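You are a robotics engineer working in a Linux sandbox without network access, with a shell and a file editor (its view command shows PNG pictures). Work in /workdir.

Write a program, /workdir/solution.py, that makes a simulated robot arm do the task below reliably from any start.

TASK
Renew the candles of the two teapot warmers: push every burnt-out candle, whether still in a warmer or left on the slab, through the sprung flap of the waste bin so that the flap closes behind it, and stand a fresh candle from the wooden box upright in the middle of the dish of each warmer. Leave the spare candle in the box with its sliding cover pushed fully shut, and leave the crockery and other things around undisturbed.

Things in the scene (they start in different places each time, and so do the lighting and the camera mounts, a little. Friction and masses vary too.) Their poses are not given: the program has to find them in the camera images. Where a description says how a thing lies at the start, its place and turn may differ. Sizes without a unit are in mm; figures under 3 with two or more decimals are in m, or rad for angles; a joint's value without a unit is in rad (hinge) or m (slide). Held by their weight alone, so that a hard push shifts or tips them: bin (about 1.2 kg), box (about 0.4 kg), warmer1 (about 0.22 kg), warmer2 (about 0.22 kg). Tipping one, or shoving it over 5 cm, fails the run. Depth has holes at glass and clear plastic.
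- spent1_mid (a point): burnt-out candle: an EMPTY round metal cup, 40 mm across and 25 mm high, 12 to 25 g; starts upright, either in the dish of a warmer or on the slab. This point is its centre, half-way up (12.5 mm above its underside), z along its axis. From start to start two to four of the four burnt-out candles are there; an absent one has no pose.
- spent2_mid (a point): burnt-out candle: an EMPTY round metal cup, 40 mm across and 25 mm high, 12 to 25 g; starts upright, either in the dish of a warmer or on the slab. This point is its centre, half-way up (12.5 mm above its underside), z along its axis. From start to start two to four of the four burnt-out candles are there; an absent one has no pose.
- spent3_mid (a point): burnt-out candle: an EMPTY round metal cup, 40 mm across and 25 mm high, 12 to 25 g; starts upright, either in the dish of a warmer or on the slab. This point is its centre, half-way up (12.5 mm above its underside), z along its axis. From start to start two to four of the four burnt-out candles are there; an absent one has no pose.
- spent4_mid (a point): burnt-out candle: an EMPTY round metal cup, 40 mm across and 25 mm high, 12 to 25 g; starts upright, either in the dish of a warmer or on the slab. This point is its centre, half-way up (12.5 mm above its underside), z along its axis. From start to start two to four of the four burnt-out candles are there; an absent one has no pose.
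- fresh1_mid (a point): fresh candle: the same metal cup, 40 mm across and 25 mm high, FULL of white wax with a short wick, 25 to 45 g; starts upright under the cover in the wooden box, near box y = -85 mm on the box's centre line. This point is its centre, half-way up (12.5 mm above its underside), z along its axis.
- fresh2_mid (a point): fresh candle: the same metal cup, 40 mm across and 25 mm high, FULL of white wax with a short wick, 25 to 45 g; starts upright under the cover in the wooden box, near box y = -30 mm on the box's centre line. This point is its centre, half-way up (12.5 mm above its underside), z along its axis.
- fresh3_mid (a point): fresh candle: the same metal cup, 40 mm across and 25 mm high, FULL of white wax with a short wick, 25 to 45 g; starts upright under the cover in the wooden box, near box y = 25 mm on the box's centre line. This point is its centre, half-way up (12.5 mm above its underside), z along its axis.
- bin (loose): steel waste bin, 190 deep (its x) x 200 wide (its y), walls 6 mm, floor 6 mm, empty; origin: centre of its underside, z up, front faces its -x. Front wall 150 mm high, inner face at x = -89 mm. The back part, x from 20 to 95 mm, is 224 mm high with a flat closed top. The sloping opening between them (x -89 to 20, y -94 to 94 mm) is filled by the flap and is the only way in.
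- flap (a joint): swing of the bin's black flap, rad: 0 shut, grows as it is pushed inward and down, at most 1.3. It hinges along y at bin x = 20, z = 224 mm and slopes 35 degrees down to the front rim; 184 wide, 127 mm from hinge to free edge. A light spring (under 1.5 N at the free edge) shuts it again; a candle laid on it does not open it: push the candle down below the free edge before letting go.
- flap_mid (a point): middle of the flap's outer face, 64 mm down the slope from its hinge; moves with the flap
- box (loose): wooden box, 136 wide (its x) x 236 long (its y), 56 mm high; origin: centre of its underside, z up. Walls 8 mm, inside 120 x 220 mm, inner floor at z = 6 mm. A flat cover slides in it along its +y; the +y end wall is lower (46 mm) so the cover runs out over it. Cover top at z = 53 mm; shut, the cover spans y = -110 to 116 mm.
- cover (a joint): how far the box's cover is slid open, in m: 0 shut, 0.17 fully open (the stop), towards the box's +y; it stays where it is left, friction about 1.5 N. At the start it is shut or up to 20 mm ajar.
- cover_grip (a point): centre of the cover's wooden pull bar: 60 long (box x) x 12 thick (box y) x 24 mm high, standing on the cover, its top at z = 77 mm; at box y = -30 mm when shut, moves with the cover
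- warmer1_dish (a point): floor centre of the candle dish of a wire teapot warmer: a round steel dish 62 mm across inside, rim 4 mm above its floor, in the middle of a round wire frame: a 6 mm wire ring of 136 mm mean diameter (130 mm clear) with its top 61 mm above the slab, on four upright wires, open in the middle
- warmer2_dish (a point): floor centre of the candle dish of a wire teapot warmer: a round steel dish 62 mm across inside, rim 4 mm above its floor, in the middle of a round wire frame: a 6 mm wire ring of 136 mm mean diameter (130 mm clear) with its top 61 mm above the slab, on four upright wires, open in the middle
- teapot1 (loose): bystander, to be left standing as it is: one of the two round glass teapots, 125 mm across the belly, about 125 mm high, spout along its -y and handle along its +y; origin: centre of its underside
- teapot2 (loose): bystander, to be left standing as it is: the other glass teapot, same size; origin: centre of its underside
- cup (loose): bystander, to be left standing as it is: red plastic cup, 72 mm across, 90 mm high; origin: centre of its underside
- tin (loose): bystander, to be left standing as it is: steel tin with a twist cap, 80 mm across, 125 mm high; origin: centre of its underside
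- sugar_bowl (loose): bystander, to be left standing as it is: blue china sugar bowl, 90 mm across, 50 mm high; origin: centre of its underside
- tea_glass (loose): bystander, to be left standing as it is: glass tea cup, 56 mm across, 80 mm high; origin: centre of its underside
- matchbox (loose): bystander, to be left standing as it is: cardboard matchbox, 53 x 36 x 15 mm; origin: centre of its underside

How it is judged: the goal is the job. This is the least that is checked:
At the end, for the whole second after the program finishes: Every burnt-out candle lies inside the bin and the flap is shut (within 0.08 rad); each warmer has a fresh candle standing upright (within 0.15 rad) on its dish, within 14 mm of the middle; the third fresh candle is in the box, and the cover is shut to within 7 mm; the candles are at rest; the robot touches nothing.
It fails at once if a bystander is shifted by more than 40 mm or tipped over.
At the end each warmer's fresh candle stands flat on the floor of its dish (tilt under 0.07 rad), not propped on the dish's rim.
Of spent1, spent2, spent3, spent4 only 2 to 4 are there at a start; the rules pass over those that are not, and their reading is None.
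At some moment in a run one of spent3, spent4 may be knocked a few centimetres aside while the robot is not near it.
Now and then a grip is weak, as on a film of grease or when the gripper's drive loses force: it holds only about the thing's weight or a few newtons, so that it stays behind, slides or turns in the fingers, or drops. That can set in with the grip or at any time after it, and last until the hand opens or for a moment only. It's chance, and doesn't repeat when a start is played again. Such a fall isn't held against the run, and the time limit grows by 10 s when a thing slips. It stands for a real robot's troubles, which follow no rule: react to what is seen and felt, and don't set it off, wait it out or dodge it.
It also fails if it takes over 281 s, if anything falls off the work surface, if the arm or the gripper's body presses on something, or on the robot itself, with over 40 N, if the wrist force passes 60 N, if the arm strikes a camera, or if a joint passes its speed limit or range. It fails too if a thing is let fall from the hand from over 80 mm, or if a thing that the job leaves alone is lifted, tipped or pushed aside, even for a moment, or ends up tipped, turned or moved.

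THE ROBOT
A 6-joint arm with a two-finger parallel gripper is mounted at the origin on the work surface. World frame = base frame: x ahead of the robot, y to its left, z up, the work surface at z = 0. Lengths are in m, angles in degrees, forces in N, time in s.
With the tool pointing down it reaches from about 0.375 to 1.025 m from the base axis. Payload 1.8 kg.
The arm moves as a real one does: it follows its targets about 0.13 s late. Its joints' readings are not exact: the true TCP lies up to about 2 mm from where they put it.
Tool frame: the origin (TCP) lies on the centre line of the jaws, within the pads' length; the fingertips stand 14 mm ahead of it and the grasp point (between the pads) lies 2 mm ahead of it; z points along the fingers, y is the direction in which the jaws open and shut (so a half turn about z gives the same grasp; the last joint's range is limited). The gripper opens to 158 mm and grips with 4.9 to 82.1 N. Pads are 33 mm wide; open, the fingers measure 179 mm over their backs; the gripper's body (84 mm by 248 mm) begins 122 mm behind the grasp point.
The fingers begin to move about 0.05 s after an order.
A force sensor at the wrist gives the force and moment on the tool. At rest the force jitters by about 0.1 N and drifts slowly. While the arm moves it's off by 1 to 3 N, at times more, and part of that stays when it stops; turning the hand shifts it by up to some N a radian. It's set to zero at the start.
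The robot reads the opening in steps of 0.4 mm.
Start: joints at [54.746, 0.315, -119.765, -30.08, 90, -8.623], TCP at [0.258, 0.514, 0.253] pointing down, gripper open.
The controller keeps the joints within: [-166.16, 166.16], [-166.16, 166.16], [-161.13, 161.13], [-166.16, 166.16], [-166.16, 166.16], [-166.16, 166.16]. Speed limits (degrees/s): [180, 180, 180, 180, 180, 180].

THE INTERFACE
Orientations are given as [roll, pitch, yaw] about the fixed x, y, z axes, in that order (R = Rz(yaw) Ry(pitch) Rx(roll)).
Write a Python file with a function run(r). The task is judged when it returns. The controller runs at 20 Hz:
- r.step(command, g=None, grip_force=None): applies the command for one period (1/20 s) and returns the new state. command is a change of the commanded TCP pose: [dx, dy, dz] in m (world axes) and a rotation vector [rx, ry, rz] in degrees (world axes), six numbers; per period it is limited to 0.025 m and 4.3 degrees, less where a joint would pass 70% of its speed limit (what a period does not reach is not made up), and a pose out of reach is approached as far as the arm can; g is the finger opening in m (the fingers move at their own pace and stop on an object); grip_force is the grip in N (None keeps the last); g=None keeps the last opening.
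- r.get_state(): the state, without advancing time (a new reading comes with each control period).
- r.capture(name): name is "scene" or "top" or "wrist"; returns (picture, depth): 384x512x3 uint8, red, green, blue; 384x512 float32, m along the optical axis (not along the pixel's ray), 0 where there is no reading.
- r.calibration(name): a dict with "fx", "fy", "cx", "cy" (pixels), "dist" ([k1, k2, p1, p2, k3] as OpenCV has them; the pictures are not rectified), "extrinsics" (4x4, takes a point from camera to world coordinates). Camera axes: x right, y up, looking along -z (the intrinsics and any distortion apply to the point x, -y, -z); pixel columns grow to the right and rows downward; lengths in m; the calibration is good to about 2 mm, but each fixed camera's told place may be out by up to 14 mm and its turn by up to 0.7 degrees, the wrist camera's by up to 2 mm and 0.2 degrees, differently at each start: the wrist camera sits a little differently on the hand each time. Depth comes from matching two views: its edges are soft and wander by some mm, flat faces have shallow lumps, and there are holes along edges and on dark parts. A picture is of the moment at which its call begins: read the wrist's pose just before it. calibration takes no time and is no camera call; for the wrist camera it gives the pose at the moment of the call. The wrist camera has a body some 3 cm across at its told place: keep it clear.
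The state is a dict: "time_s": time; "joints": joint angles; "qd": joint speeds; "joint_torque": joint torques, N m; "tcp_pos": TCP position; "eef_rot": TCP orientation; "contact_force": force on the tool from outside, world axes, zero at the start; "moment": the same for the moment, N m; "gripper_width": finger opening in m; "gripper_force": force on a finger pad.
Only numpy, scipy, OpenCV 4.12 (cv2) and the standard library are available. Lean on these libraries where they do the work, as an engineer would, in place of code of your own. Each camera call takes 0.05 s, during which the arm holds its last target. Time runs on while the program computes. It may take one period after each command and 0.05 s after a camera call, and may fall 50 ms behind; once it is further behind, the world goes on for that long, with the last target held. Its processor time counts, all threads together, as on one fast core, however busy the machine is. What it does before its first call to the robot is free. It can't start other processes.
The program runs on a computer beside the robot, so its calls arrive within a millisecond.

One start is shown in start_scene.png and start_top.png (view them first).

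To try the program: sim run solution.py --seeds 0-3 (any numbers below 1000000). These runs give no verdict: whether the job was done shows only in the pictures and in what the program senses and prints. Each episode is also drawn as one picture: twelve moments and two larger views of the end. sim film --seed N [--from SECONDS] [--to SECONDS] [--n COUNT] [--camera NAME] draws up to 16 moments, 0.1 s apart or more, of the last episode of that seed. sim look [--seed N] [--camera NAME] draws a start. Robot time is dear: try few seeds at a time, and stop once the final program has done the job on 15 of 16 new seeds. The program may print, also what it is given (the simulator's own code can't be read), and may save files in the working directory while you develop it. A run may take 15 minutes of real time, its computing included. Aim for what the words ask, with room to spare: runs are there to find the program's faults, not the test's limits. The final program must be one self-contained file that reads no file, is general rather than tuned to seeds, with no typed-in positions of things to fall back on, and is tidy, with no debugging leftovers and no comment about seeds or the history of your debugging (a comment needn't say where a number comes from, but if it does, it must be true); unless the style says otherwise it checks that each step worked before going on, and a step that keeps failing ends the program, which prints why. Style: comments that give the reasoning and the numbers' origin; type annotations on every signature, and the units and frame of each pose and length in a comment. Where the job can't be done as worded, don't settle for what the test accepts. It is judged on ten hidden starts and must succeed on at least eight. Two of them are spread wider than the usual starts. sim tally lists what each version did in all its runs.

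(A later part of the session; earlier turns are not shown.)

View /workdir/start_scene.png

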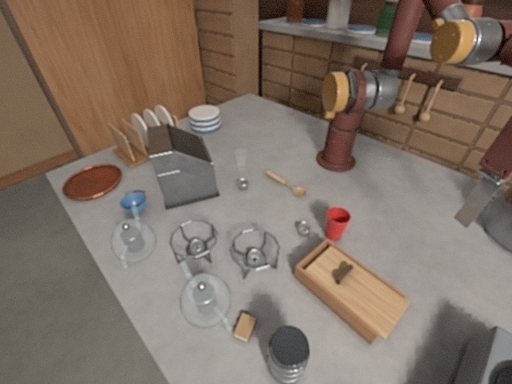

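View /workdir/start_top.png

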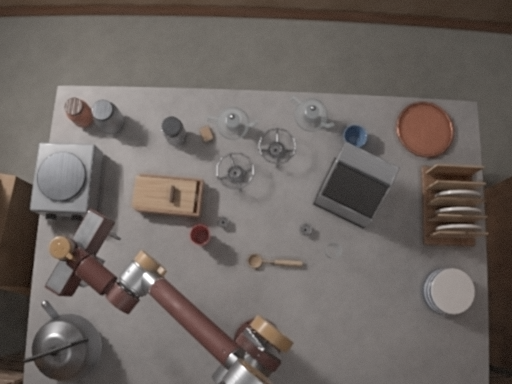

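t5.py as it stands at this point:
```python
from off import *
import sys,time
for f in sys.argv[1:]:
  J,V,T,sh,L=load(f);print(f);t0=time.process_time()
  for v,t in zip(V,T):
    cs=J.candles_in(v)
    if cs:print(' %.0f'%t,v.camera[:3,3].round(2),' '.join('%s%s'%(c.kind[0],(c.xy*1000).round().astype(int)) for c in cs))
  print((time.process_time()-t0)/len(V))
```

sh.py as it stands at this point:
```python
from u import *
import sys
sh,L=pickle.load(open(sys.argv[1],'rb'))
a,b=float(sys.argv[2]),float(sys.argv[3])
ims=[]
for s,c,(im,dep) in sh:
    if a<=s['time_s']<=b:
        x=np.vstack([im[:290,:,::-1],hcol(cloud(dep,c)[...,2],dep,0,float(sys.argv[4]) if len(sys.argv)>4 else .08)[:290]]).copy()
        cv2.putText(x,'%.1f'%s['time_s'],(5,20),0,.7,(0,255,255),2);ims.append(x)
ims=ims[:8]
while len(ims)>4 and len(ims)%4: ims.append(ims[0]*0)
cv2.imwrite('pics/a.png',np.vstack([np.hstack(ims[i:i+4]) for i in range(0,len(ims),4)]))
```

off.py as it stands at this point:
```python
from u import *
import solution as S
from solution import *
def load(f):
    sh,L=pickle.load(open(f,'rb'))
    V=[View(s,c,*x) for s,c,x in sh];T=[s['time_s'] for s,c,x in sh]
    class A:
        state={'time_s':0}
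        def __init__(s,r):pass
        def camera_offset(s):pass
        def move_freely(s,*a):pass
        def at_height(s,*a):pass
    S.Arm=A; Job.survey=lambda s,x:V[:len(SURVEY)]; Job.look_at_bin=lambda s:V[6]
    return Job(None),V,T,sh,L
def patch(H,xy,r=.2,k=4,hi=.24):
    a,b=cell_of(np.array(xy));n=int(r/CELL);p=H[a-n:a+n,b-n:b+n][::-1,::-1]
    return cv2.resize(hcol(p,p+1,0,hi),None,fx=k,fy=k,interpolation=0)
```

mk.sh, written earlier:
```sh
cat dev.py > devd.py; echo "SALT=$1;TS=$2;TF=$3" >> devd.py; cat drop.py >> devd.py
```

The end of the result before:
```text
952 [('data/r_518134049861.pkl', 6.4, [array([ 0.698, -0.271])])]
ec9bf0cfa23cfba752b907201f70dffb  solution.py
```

```bash
cd /workdir && sim run solution.py --seeds 400-407 2>&1 | tee final_a.txt
```

```text
seed 400: ran (51.75 s, 1.0 s of it while the program computed)
  peaks (forces smoothed over 0.04 s; joint_speed as a share of its limit): {'wrist_N': 4.43, 'joint_speed': 0.48}
  printed:
      28.2 s  a burnt-out candle is in the bin
      45.1 s  a burnt-out candle is in the bin
      50.3 s  a candle is under a warmer's ring: drawing it out
    stopped: there is no room for the hand at [ 0.505 -0.092]
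seed 401: ran (126.02 s, 1.32 s of it while the program computed)
  peaks (forces smoothed over 0.04 s; joint_speed as a share of its limit): {'wrist_N': 14.09, 'joint_speed': 0.58}
  printed:
      27.9 s  a burnt-out candle is in the bin
      44.4 s  a burnt-out candle is in the bin
      67.3 s  the cover is 158 mm open; the box moved 3 mm
      87.3 s  a fresh candle stands 0.7 mm from the middle of warmer 1
     107.9 s  a fresh candle stands 1.6 mm from the middle of warmer 2
     124.7 s  the cover is 0 mm open; the box moved 8 mm
     124.7 s  done
seed 402: ran (126.82 s, 1.23 s of it while the program computed)
  peaks (forces smoothed over 0.04 s; joint_speed as a share of its limit): {'wrist_N': 11.53, 'joint_speed': 0.6}
  printed:
      28.1 s  a burnt-out candle is in the bin
      44.2 s  a burnt-out candle is in the bin
      66.7 s  the cover is 159 mm open; the box moved 4 mm
      87.2 s  a fresh candle stands 1.2 mm from the middle of warmer 1
     109.1 s  a fresh candle stands 0.8 mm from the middle of warmer 2
     125.5 s  the cover is 1 mm open; the box moved 8 mm
     125.5 s  done
seed 403: ran (149.71 s, 1.46 s of it while the program computed)
  peaks (forces smoothed over 0.04 s; joint_speed as a share of its limit): {'wrist_N': 12.96, 'joint_speed': 0.59}
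  printed:
      27.8 s  a burnt-out candle is in the bin
      44.9 s  a burnt-out candle is in the bin
      63.1 s  a burnt-out candle is in the bin
      89.5 s  the cover is 155 mm open; the box moved 6 mm
     110.1 s  a fresh candle stands 2.9 mm from the middle of warmer 1
     130.8 s  a fresh candle stands 2.5 mm from the middle of warmer 2
     148.4 s  the cover is 0 mm open; the box moved 9 mm
     148.4 s  done
seed 404: ran (144.34 s, 1.39 s of it while the program computed)
  peaks (forces smoothed over 0.04 s; joint_speed as a share of its limit): {'wrist_N': 14.01, 'joint_speed': 0.6}
  printed:
      28.3 s  a burnt-out candle is in the bin
      44.8 s  a burnt-out candle is in the bin
      62.4 s  a burnt-out candle is in the bin
      84.6 s  the cover is 156 mm open; the box moved 5 mm
     104.4 s  a fresh candle stands 0.3 mm from the middle of warmer 1
     127.2 s  a fresh candle stands 5.4 mm from the middle of warmer 2
     143.0 s  the cover is -1 mm open; the box moved 9 mm
     143.0 s  done
seed 405: ran (132.51 s, 1.36 s of it while the program computed)
  peaks (forces smoothed over 0.04 s; joint_speed as a share of its limit): {'wrist_N': 12.13, 'joint_speed': 0.53}
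  printed:
      29.9 s  a burnt-out candle is in the bin
      47.4 s  a burnt-out candle is in the bin
      70.8 s  the cover is 156 mm open; the box moved 4 mm
      92.3 s  a fresh candle stands 1.2 mm from the middle of warmer 1
     114.1 s  a fresh candle stands 5.2 mm from the middle of warmer 2
     131.2 s  the cover is -1 mm open; the box moved 6 mm
     131.2 s  done
seed 406: ran (146.07 s, 1.52 s of it while the program computed)
  peaks (forces smoothed over 0.04 s; joint_speed as a share of its limit): {'wrist_N': 15.57, 'joint_speed': 0.69}
  printed:
      28.8 s  a burnt-out candle is in the bin
      46.4 s  a burnt-out candle is in the bin
      64.3 s  a burnt-out candle is in the bin
      86.4 s  the cover is 159 mm open; the box moved 3 mm
     106.9 s  a fresh candle stands 0.1 mm from the middle of warmer 1
     127.9 s  a fresh candle stands 4.7 mm from the middle of warmer 2
     144.7 s  the cover is -0 mm open; the box moved 8 mm
     144.7 s  done
seed 407: ran (160.3 s, 1.5 s of it while the program computed)
  peaks (forces smoothed over 0.04 s; joint_speed as a share of its limit): {'wrist_N': 14.57, 'joint_speed': 0.61}
  printed:
      28.5 s  a burnt-out candle is in the bin
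      44.9 s  a burnt-out candle is in the bin
      61.8 s  a burnt-out candle is in the bin
      78.4 s  a burnt-out candle is in the bin
     101.6 s  the cover is 157 mm open; the box moved 5 mm
     123.1 s  a fresh candle stands 1.1 mm from the middle of warmer 1
     143.5 s  a fresh candle stands 3.3 mm from the middle of warmer 2
     158.9 s  the cover is 0 mm open; the box moved 7 mm
     158.9 s  done
seed 400 drawn, picture: /workdir/pics/film_74_400.png
seed 401 drawn, picture: /workdir/pics/film_74_401.png
seed 402 drawn, picture: /workdir/pics/film_74_402.png
seed 403 drawn, picture: /workdir/pics/film_74_403.png
seed 404 drawn, picture: /workdir/pics/film_74_404.png
seed 405 drawn, picture: /workdir/pics/film_74_405.png
seed 406 drawn, picture: /workdir/pics/film_74_406.png
seed 407 drawn, picture: /workdir/pics/film_74_407.png
8 run
```

```bash
cd /workdir && sim run dev.py --seeds 400 | tee o.txt; f=$(grep -o 'data/r_[0-9]*.pkl' o.txt); python3 t5.py $f; python3 sh.py $f 44 52 .07
```

View /workdir/pics/a.png

View /workdir/pics/film_74_400.png

```text
seed 400: ran (57.87 s, 1.22 s of it while the program computed)
  peaks (forces smoothed over 0.04 s; joint_speed as a share of its limit): {'wrist_N': 4.43, 'joint_speed': 0.52}
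  printed:
          loose [[0.462, -0.093], [0.59, -0.045], [0.523, -0.198]] W [[0.526, -0.203], [0.588, -0.037]] bin [ 0.461 -0.413] -39 box [0.492 0.349] 357
          plan [  0.522  -0.196   0.028 -90.      0.   ] 0.05 clear 17
      21.6 s  the candle slipped on being lifted
          plan [  0.517  -0.195   0.028 -80.      0.   ] 0.05 clear 14
      34.9 s  a burnt-out candle is in the bin
          plan [  0.589  -0.042   0.028 -70.      0.   ] 0.062 clear 12
      51.3 s  a burnt-out candle is in the bin
      56.4 s  a candle is under a warmer's ring: drawing it out
    stopped: there is no room for the hand at [ 0.505 -0.091]
    data/r_844511989321.pkl
          weak at [20.0, 29.9] 45 maxJ [ 55.  31. 150.  69.  90.  67.]
seed 400 drawn, picture: /workdir/pics/film_75_400.png
1 run
data/r_844511989321.pkl
 2 [0.41 0.31 0.55] e[460 -90] e[ 518 -196] e[586 -45]
 3 [0.6  0.34 0.54] e[587 -41]
 5 [0.71 0.01 0.55] e[ 523 -195]
 6 [ 0.61 -0.33  0.54] e[467 -91] e[ 523 -194] e[594 -42]
 8 [ 0.41 -0.31  0.54] e[465 -91] e[ 523 -198] e[592 -44]
 10 [0.47 0.01 0.54] e[462 -93] e[ 520 -198] e[590 -45]
 12 [ 0.45 -0.4   0.49] e[467 -94] e[ 523 -197] e[593 -45]
 15 [ 0.52 -0.2   0.35] e[464 -90] e[ 522 -196] e[591 -43]
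 22 [ 0.52 -0.2   0.35] e[ 517 -194] e[591 -43]
 36 [ 0.45 -0.4   0.49] e[ 512 -117] e[594 -45]
 39 [ 0.59 -0.04  0.35] e[ 508 -115] e[589 -42]
 53 [ 0.44 -0.4   0.49] e[ 512 -117]
 55 [ 0.46 -0.09  0.35] e[ 509 -117]
 56 [ 0.51 -0.12  0.35] e[ 509 -115]
0.03805737464285713
Traceback (most recent call last):
  File "/workdir/sh.py", line 12, in <module>
    cv2.imwrite('pics/a.png',np.vstack([np.hstack(ims[i:i+4]) for i in range(0,len(ims),4)]))
                             ~~~~~~~~~^^^^^^^^^^^^^^^^^^^^^^^^^^^^^^^^^^^^^^^^^^^^^^^^^^^^^^
ValueError: need at least one array to concatenate
```

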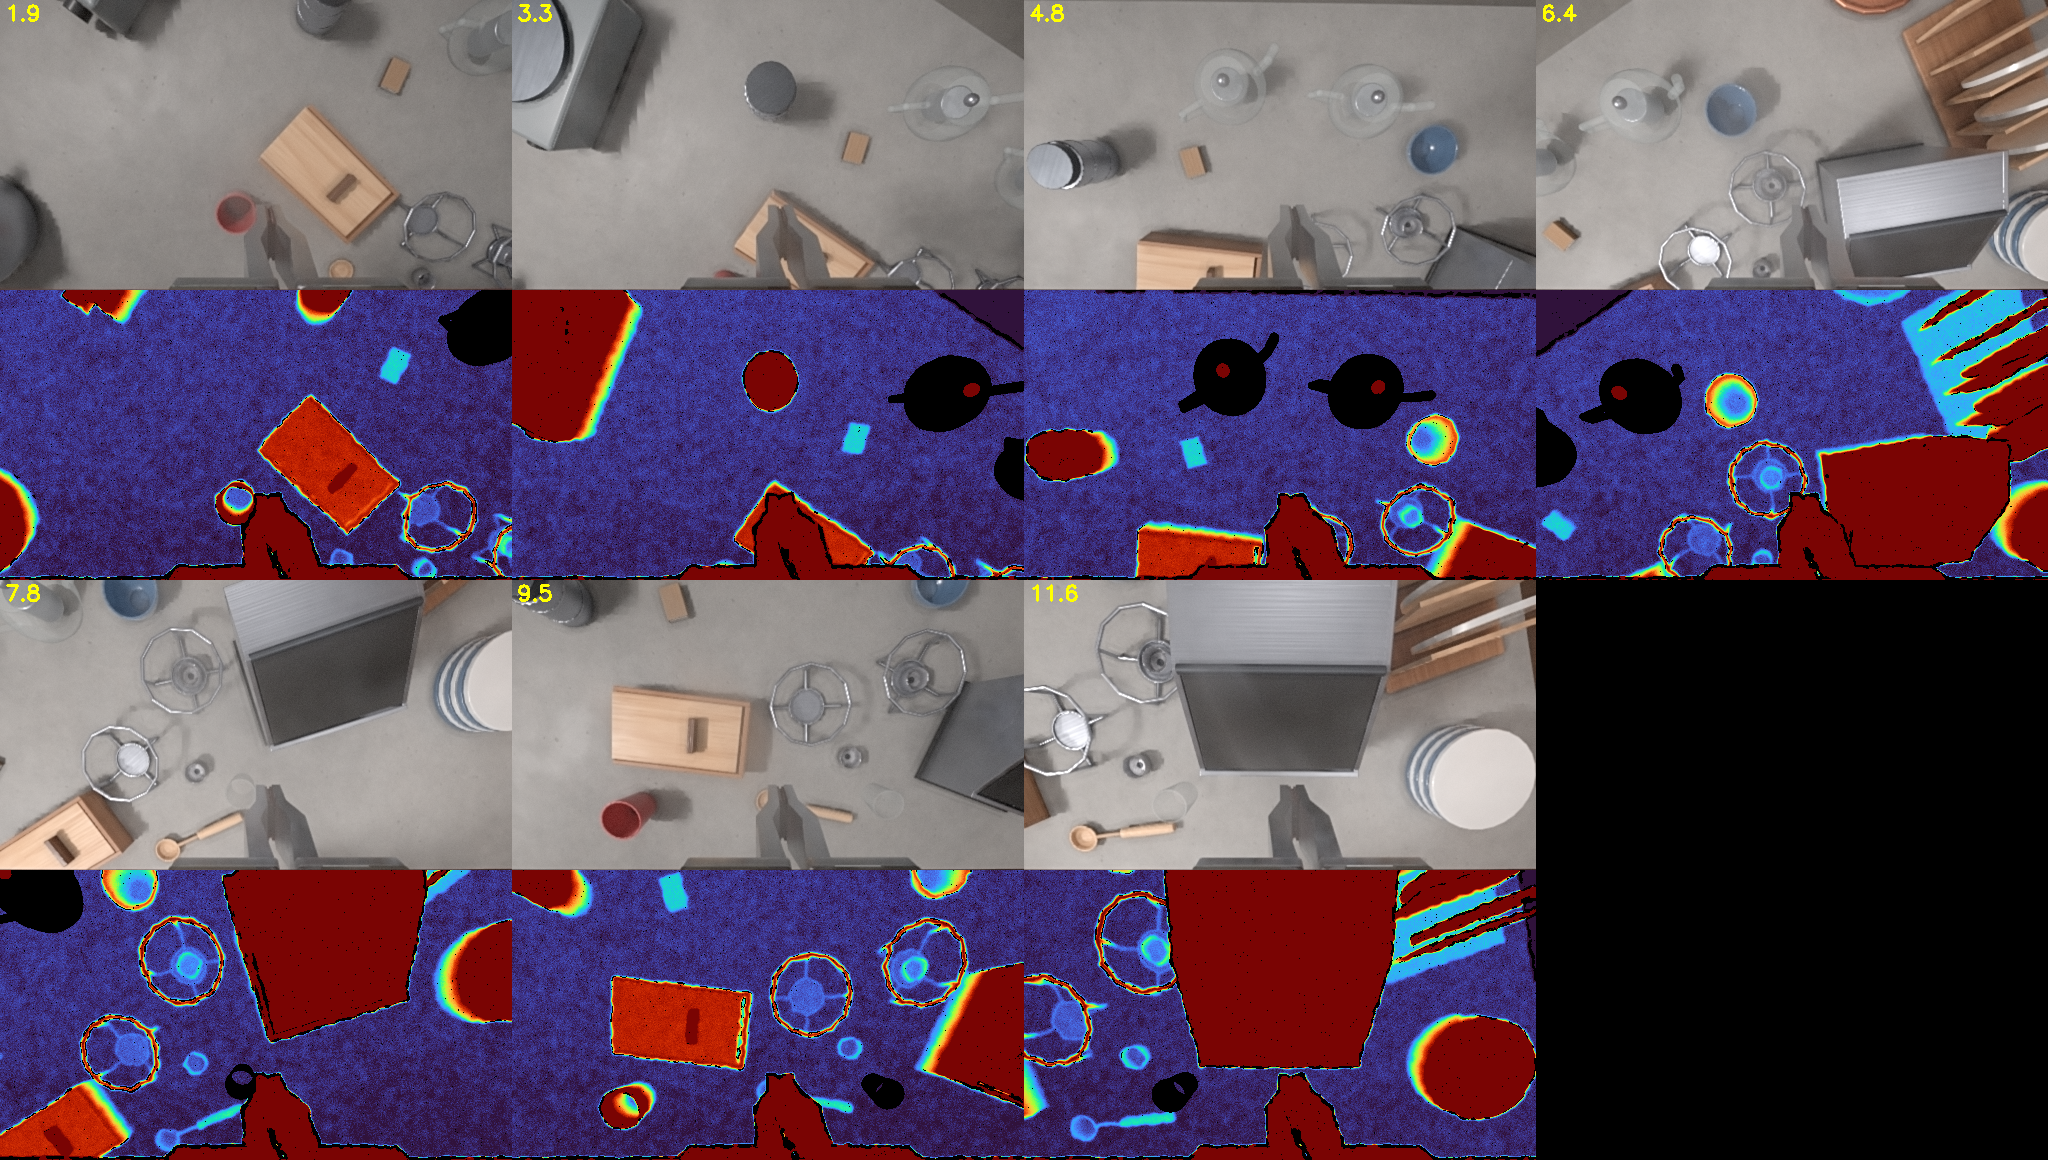

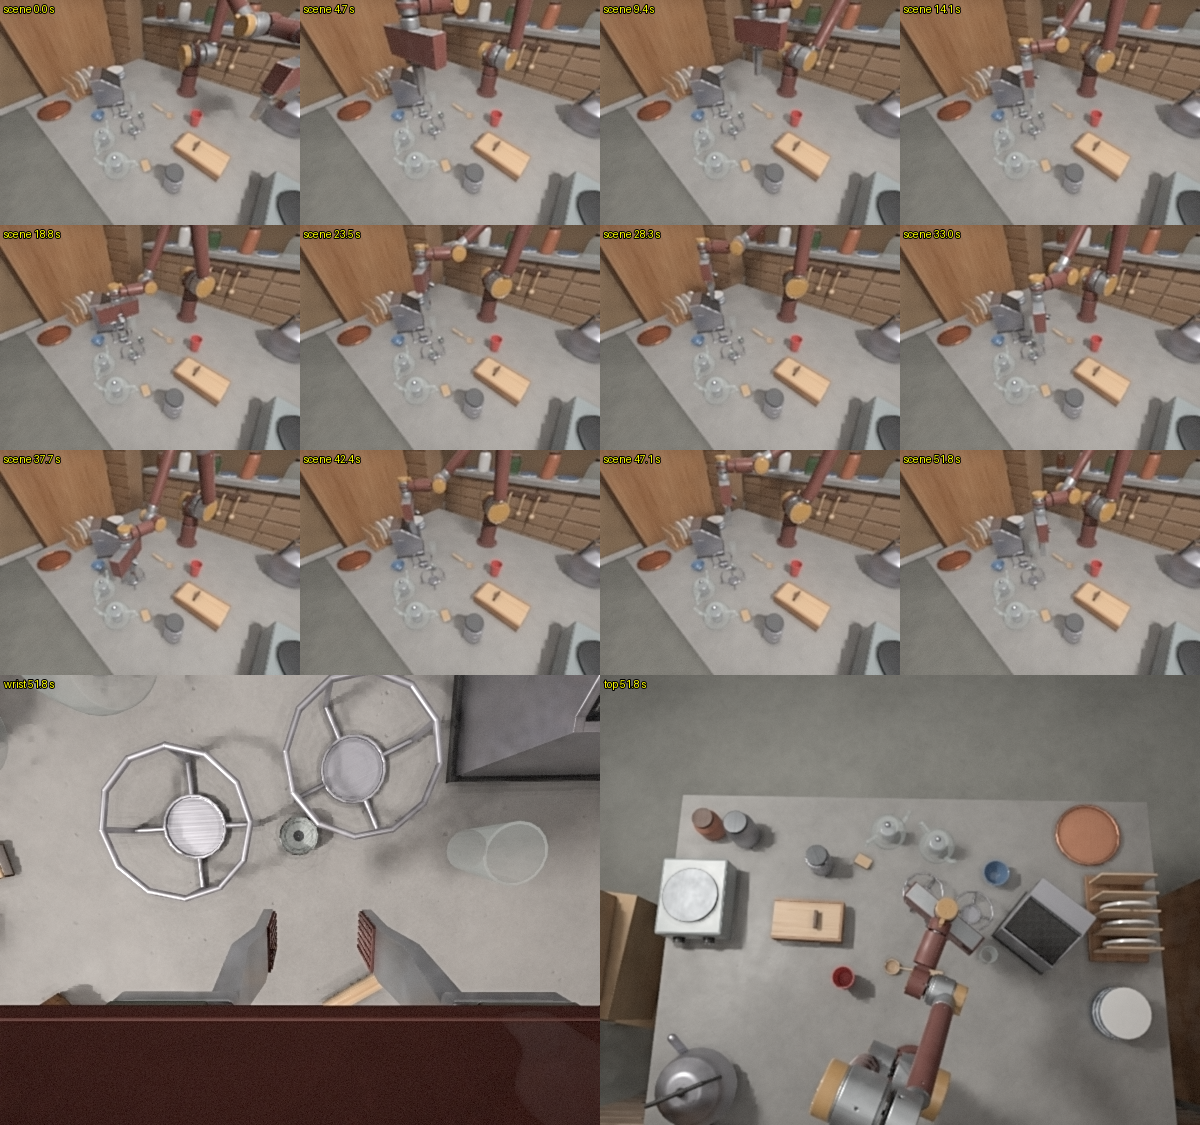

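```bash
cd /workdir && cat > t11.py <<'E'
from off import *
J,V,T,sh,L=load('data/r_844511989321.pkl'); v=V[-1]
W=np.array(find_warmers(v.points)); c=J.candles_in(v)[0]; print(W,c,np.linalg.norm(W-c.xy,axis=1))
O=J.obstacles(v); cv2.imwrite('pics/a.png',np.hstack([patch(O,c.xy,.2,4,.07),patch(O,c.xy,.2,4,.24)]))
def dense(op): return np.array([(x,s*(op/2+b),z) for z in np.arange(.014,-.12,-.004) for b in (0,.005,.0105 if z>-.03 else .017) for s in(-1,1) for x in np.linspace(-.0165,.0165,7)])
for tilt in (0,15,30,45):
  for s in (0,.008,.014):
    best=[]
    for yaw in range(-180,180,10):
        R=tool_rotation(yaw,tilt); l=np.radians(tilt); z=.0095+.014*np.cos(l)+.0165*np.sin(l)
        P=np.r_[c.xy-s*heading(yaw)-.008*R.apply([0,0,1.])[:2],z]+R.apply(np.vstack([dense(.05),dense(.04)]))
        r=np.linalg.norm(P[:,None,:2]-W,axis=2)
        c3=(np.hypot(r-.068,P[:,2:]-.058)-.003).min(); cv=(np.abs(r-.068)-.003)[P[:,2]<.063].min()
        best.append((c3,cv,yaw))
    b=max(best);b2=max(best,key=lambda x:x[1]);print(tilt,s,'3D %.1f yaw %d | vertical %.1f yaw %d'%(b[0]*1e3,b[2],b2[1]*1e3,b2[2]))
E
python3 t11.py; cat stage.py; cat mk.sh
```

View /workdir/pics/a.png

```text
[[ 0.5876 -0.0358]
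 [ 0.5239 -0.2019]] Candle(xy=array([ 0.5092, -0.1151]), floor=0.0, kind='empty', axis=0.0) [0.1115 0.088 ]
0 0 3D -0.4 yaw -90 | vertical -0.5 yaw -90
0 0.008 3D -0.5 yaw -100 | vertical -0.5 yaw -100
0 0.014 3D -0.0 yaw -110 | vertical -0.1 yaw -110
15 0 3D -0.7 yaw -110 | vertical -2.4 yaw -70
15 0.008 3D 1.0 yaw -120 | vertical -2.7 yaw -60
15 0.014 3D 1.1 yaw -40 | vertical -2.0 yaw -50
30 0 3D 0.2 yaw -40 | vertical -2.9 yaw -70
30 0.008 3D 3.9 yaw -40 | vertical -2.9 yaw 30
30 0.014 3D 6.1 yaw -30 | vertical -0.7 yaw -50
45 0 3D 4.0 yaw -40 | vertical -2.8 yaw -50
45 0.008 3D 7.2 yaw -40 | vertical -2.4 yaw -50
45 0.014 3D 10.1 yaw -30 | vertical 1.7 yaw -50

def _stage(J,rng):
    arm=J.arm
    slab=[p for p in J.burnt_out if min(distance(p,w) for w in J.warmers)>.05]
    k=int(np.argmin([np.linalg.norm(w) for w in J.warmers]))
    v,_=J.inspect(J.warmers[k],.01); w=J.warmers[k]
    q=v.points;d=q[:,:2]-w;r=np.hypot(*d.T);m=(r>.04)&(r<.055)&(q[:,2]>.004)&(q[:,2]<.01)
    a=np.degrees(np.angle(np.exp(4j*np.arctan2(d[m,1],d[m,0])).sum()))/4+45
    O=J.obstacles(v)
    cands=[a+90*i for i in range(4)]
    cands=[c for c in cands if (O[within(w+.125*heading(c),.045)]<.03).all()]
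    a=max(cands,key=lambda c:-heading(c)@w)+rng.uniform(-8,8);u=heading(a)
    v2,c=J.inspect(slab[0],.08);g=J.pick(c,v2)
    if g is None: v2,c=J.inspect(slab[0],.08);g=J.pick(c,v2)
    O[within(slab[0],.03)]=0
    J.put_down(w+.105*u,0,O,g)
    yaw=yaw_choices(w,a,180)[0];rc=rng.uniform(.057,.08);arm.opening=.01
    P=lambda r,z:np.r_[w+r*u,z,yaw,0]
    J.travel(P(.146,.135));arm.settle();arm.move(P(.146,.024),.1);arm.move(P(rc+.036,.024),.05);arm.settle();arm.move(P(.11,.024),.1);arm.move(P(.11,.135),.2)
    print('   STAGED',(w+rc*u).round(3),'rc',round(rc,3),arm.state['time_s'])
_do=Job.do
def _do2(J):
    _stage(J,np.random.default_rng(int(abs(J.bin.yaw)*1e3)))
    _do(J)
Job.do=_do2
cat dev.py > devd.py; echo "SALT=$1;TS=$2;TF=$3" >> devd.py; cat drop.py >> devd.py
```

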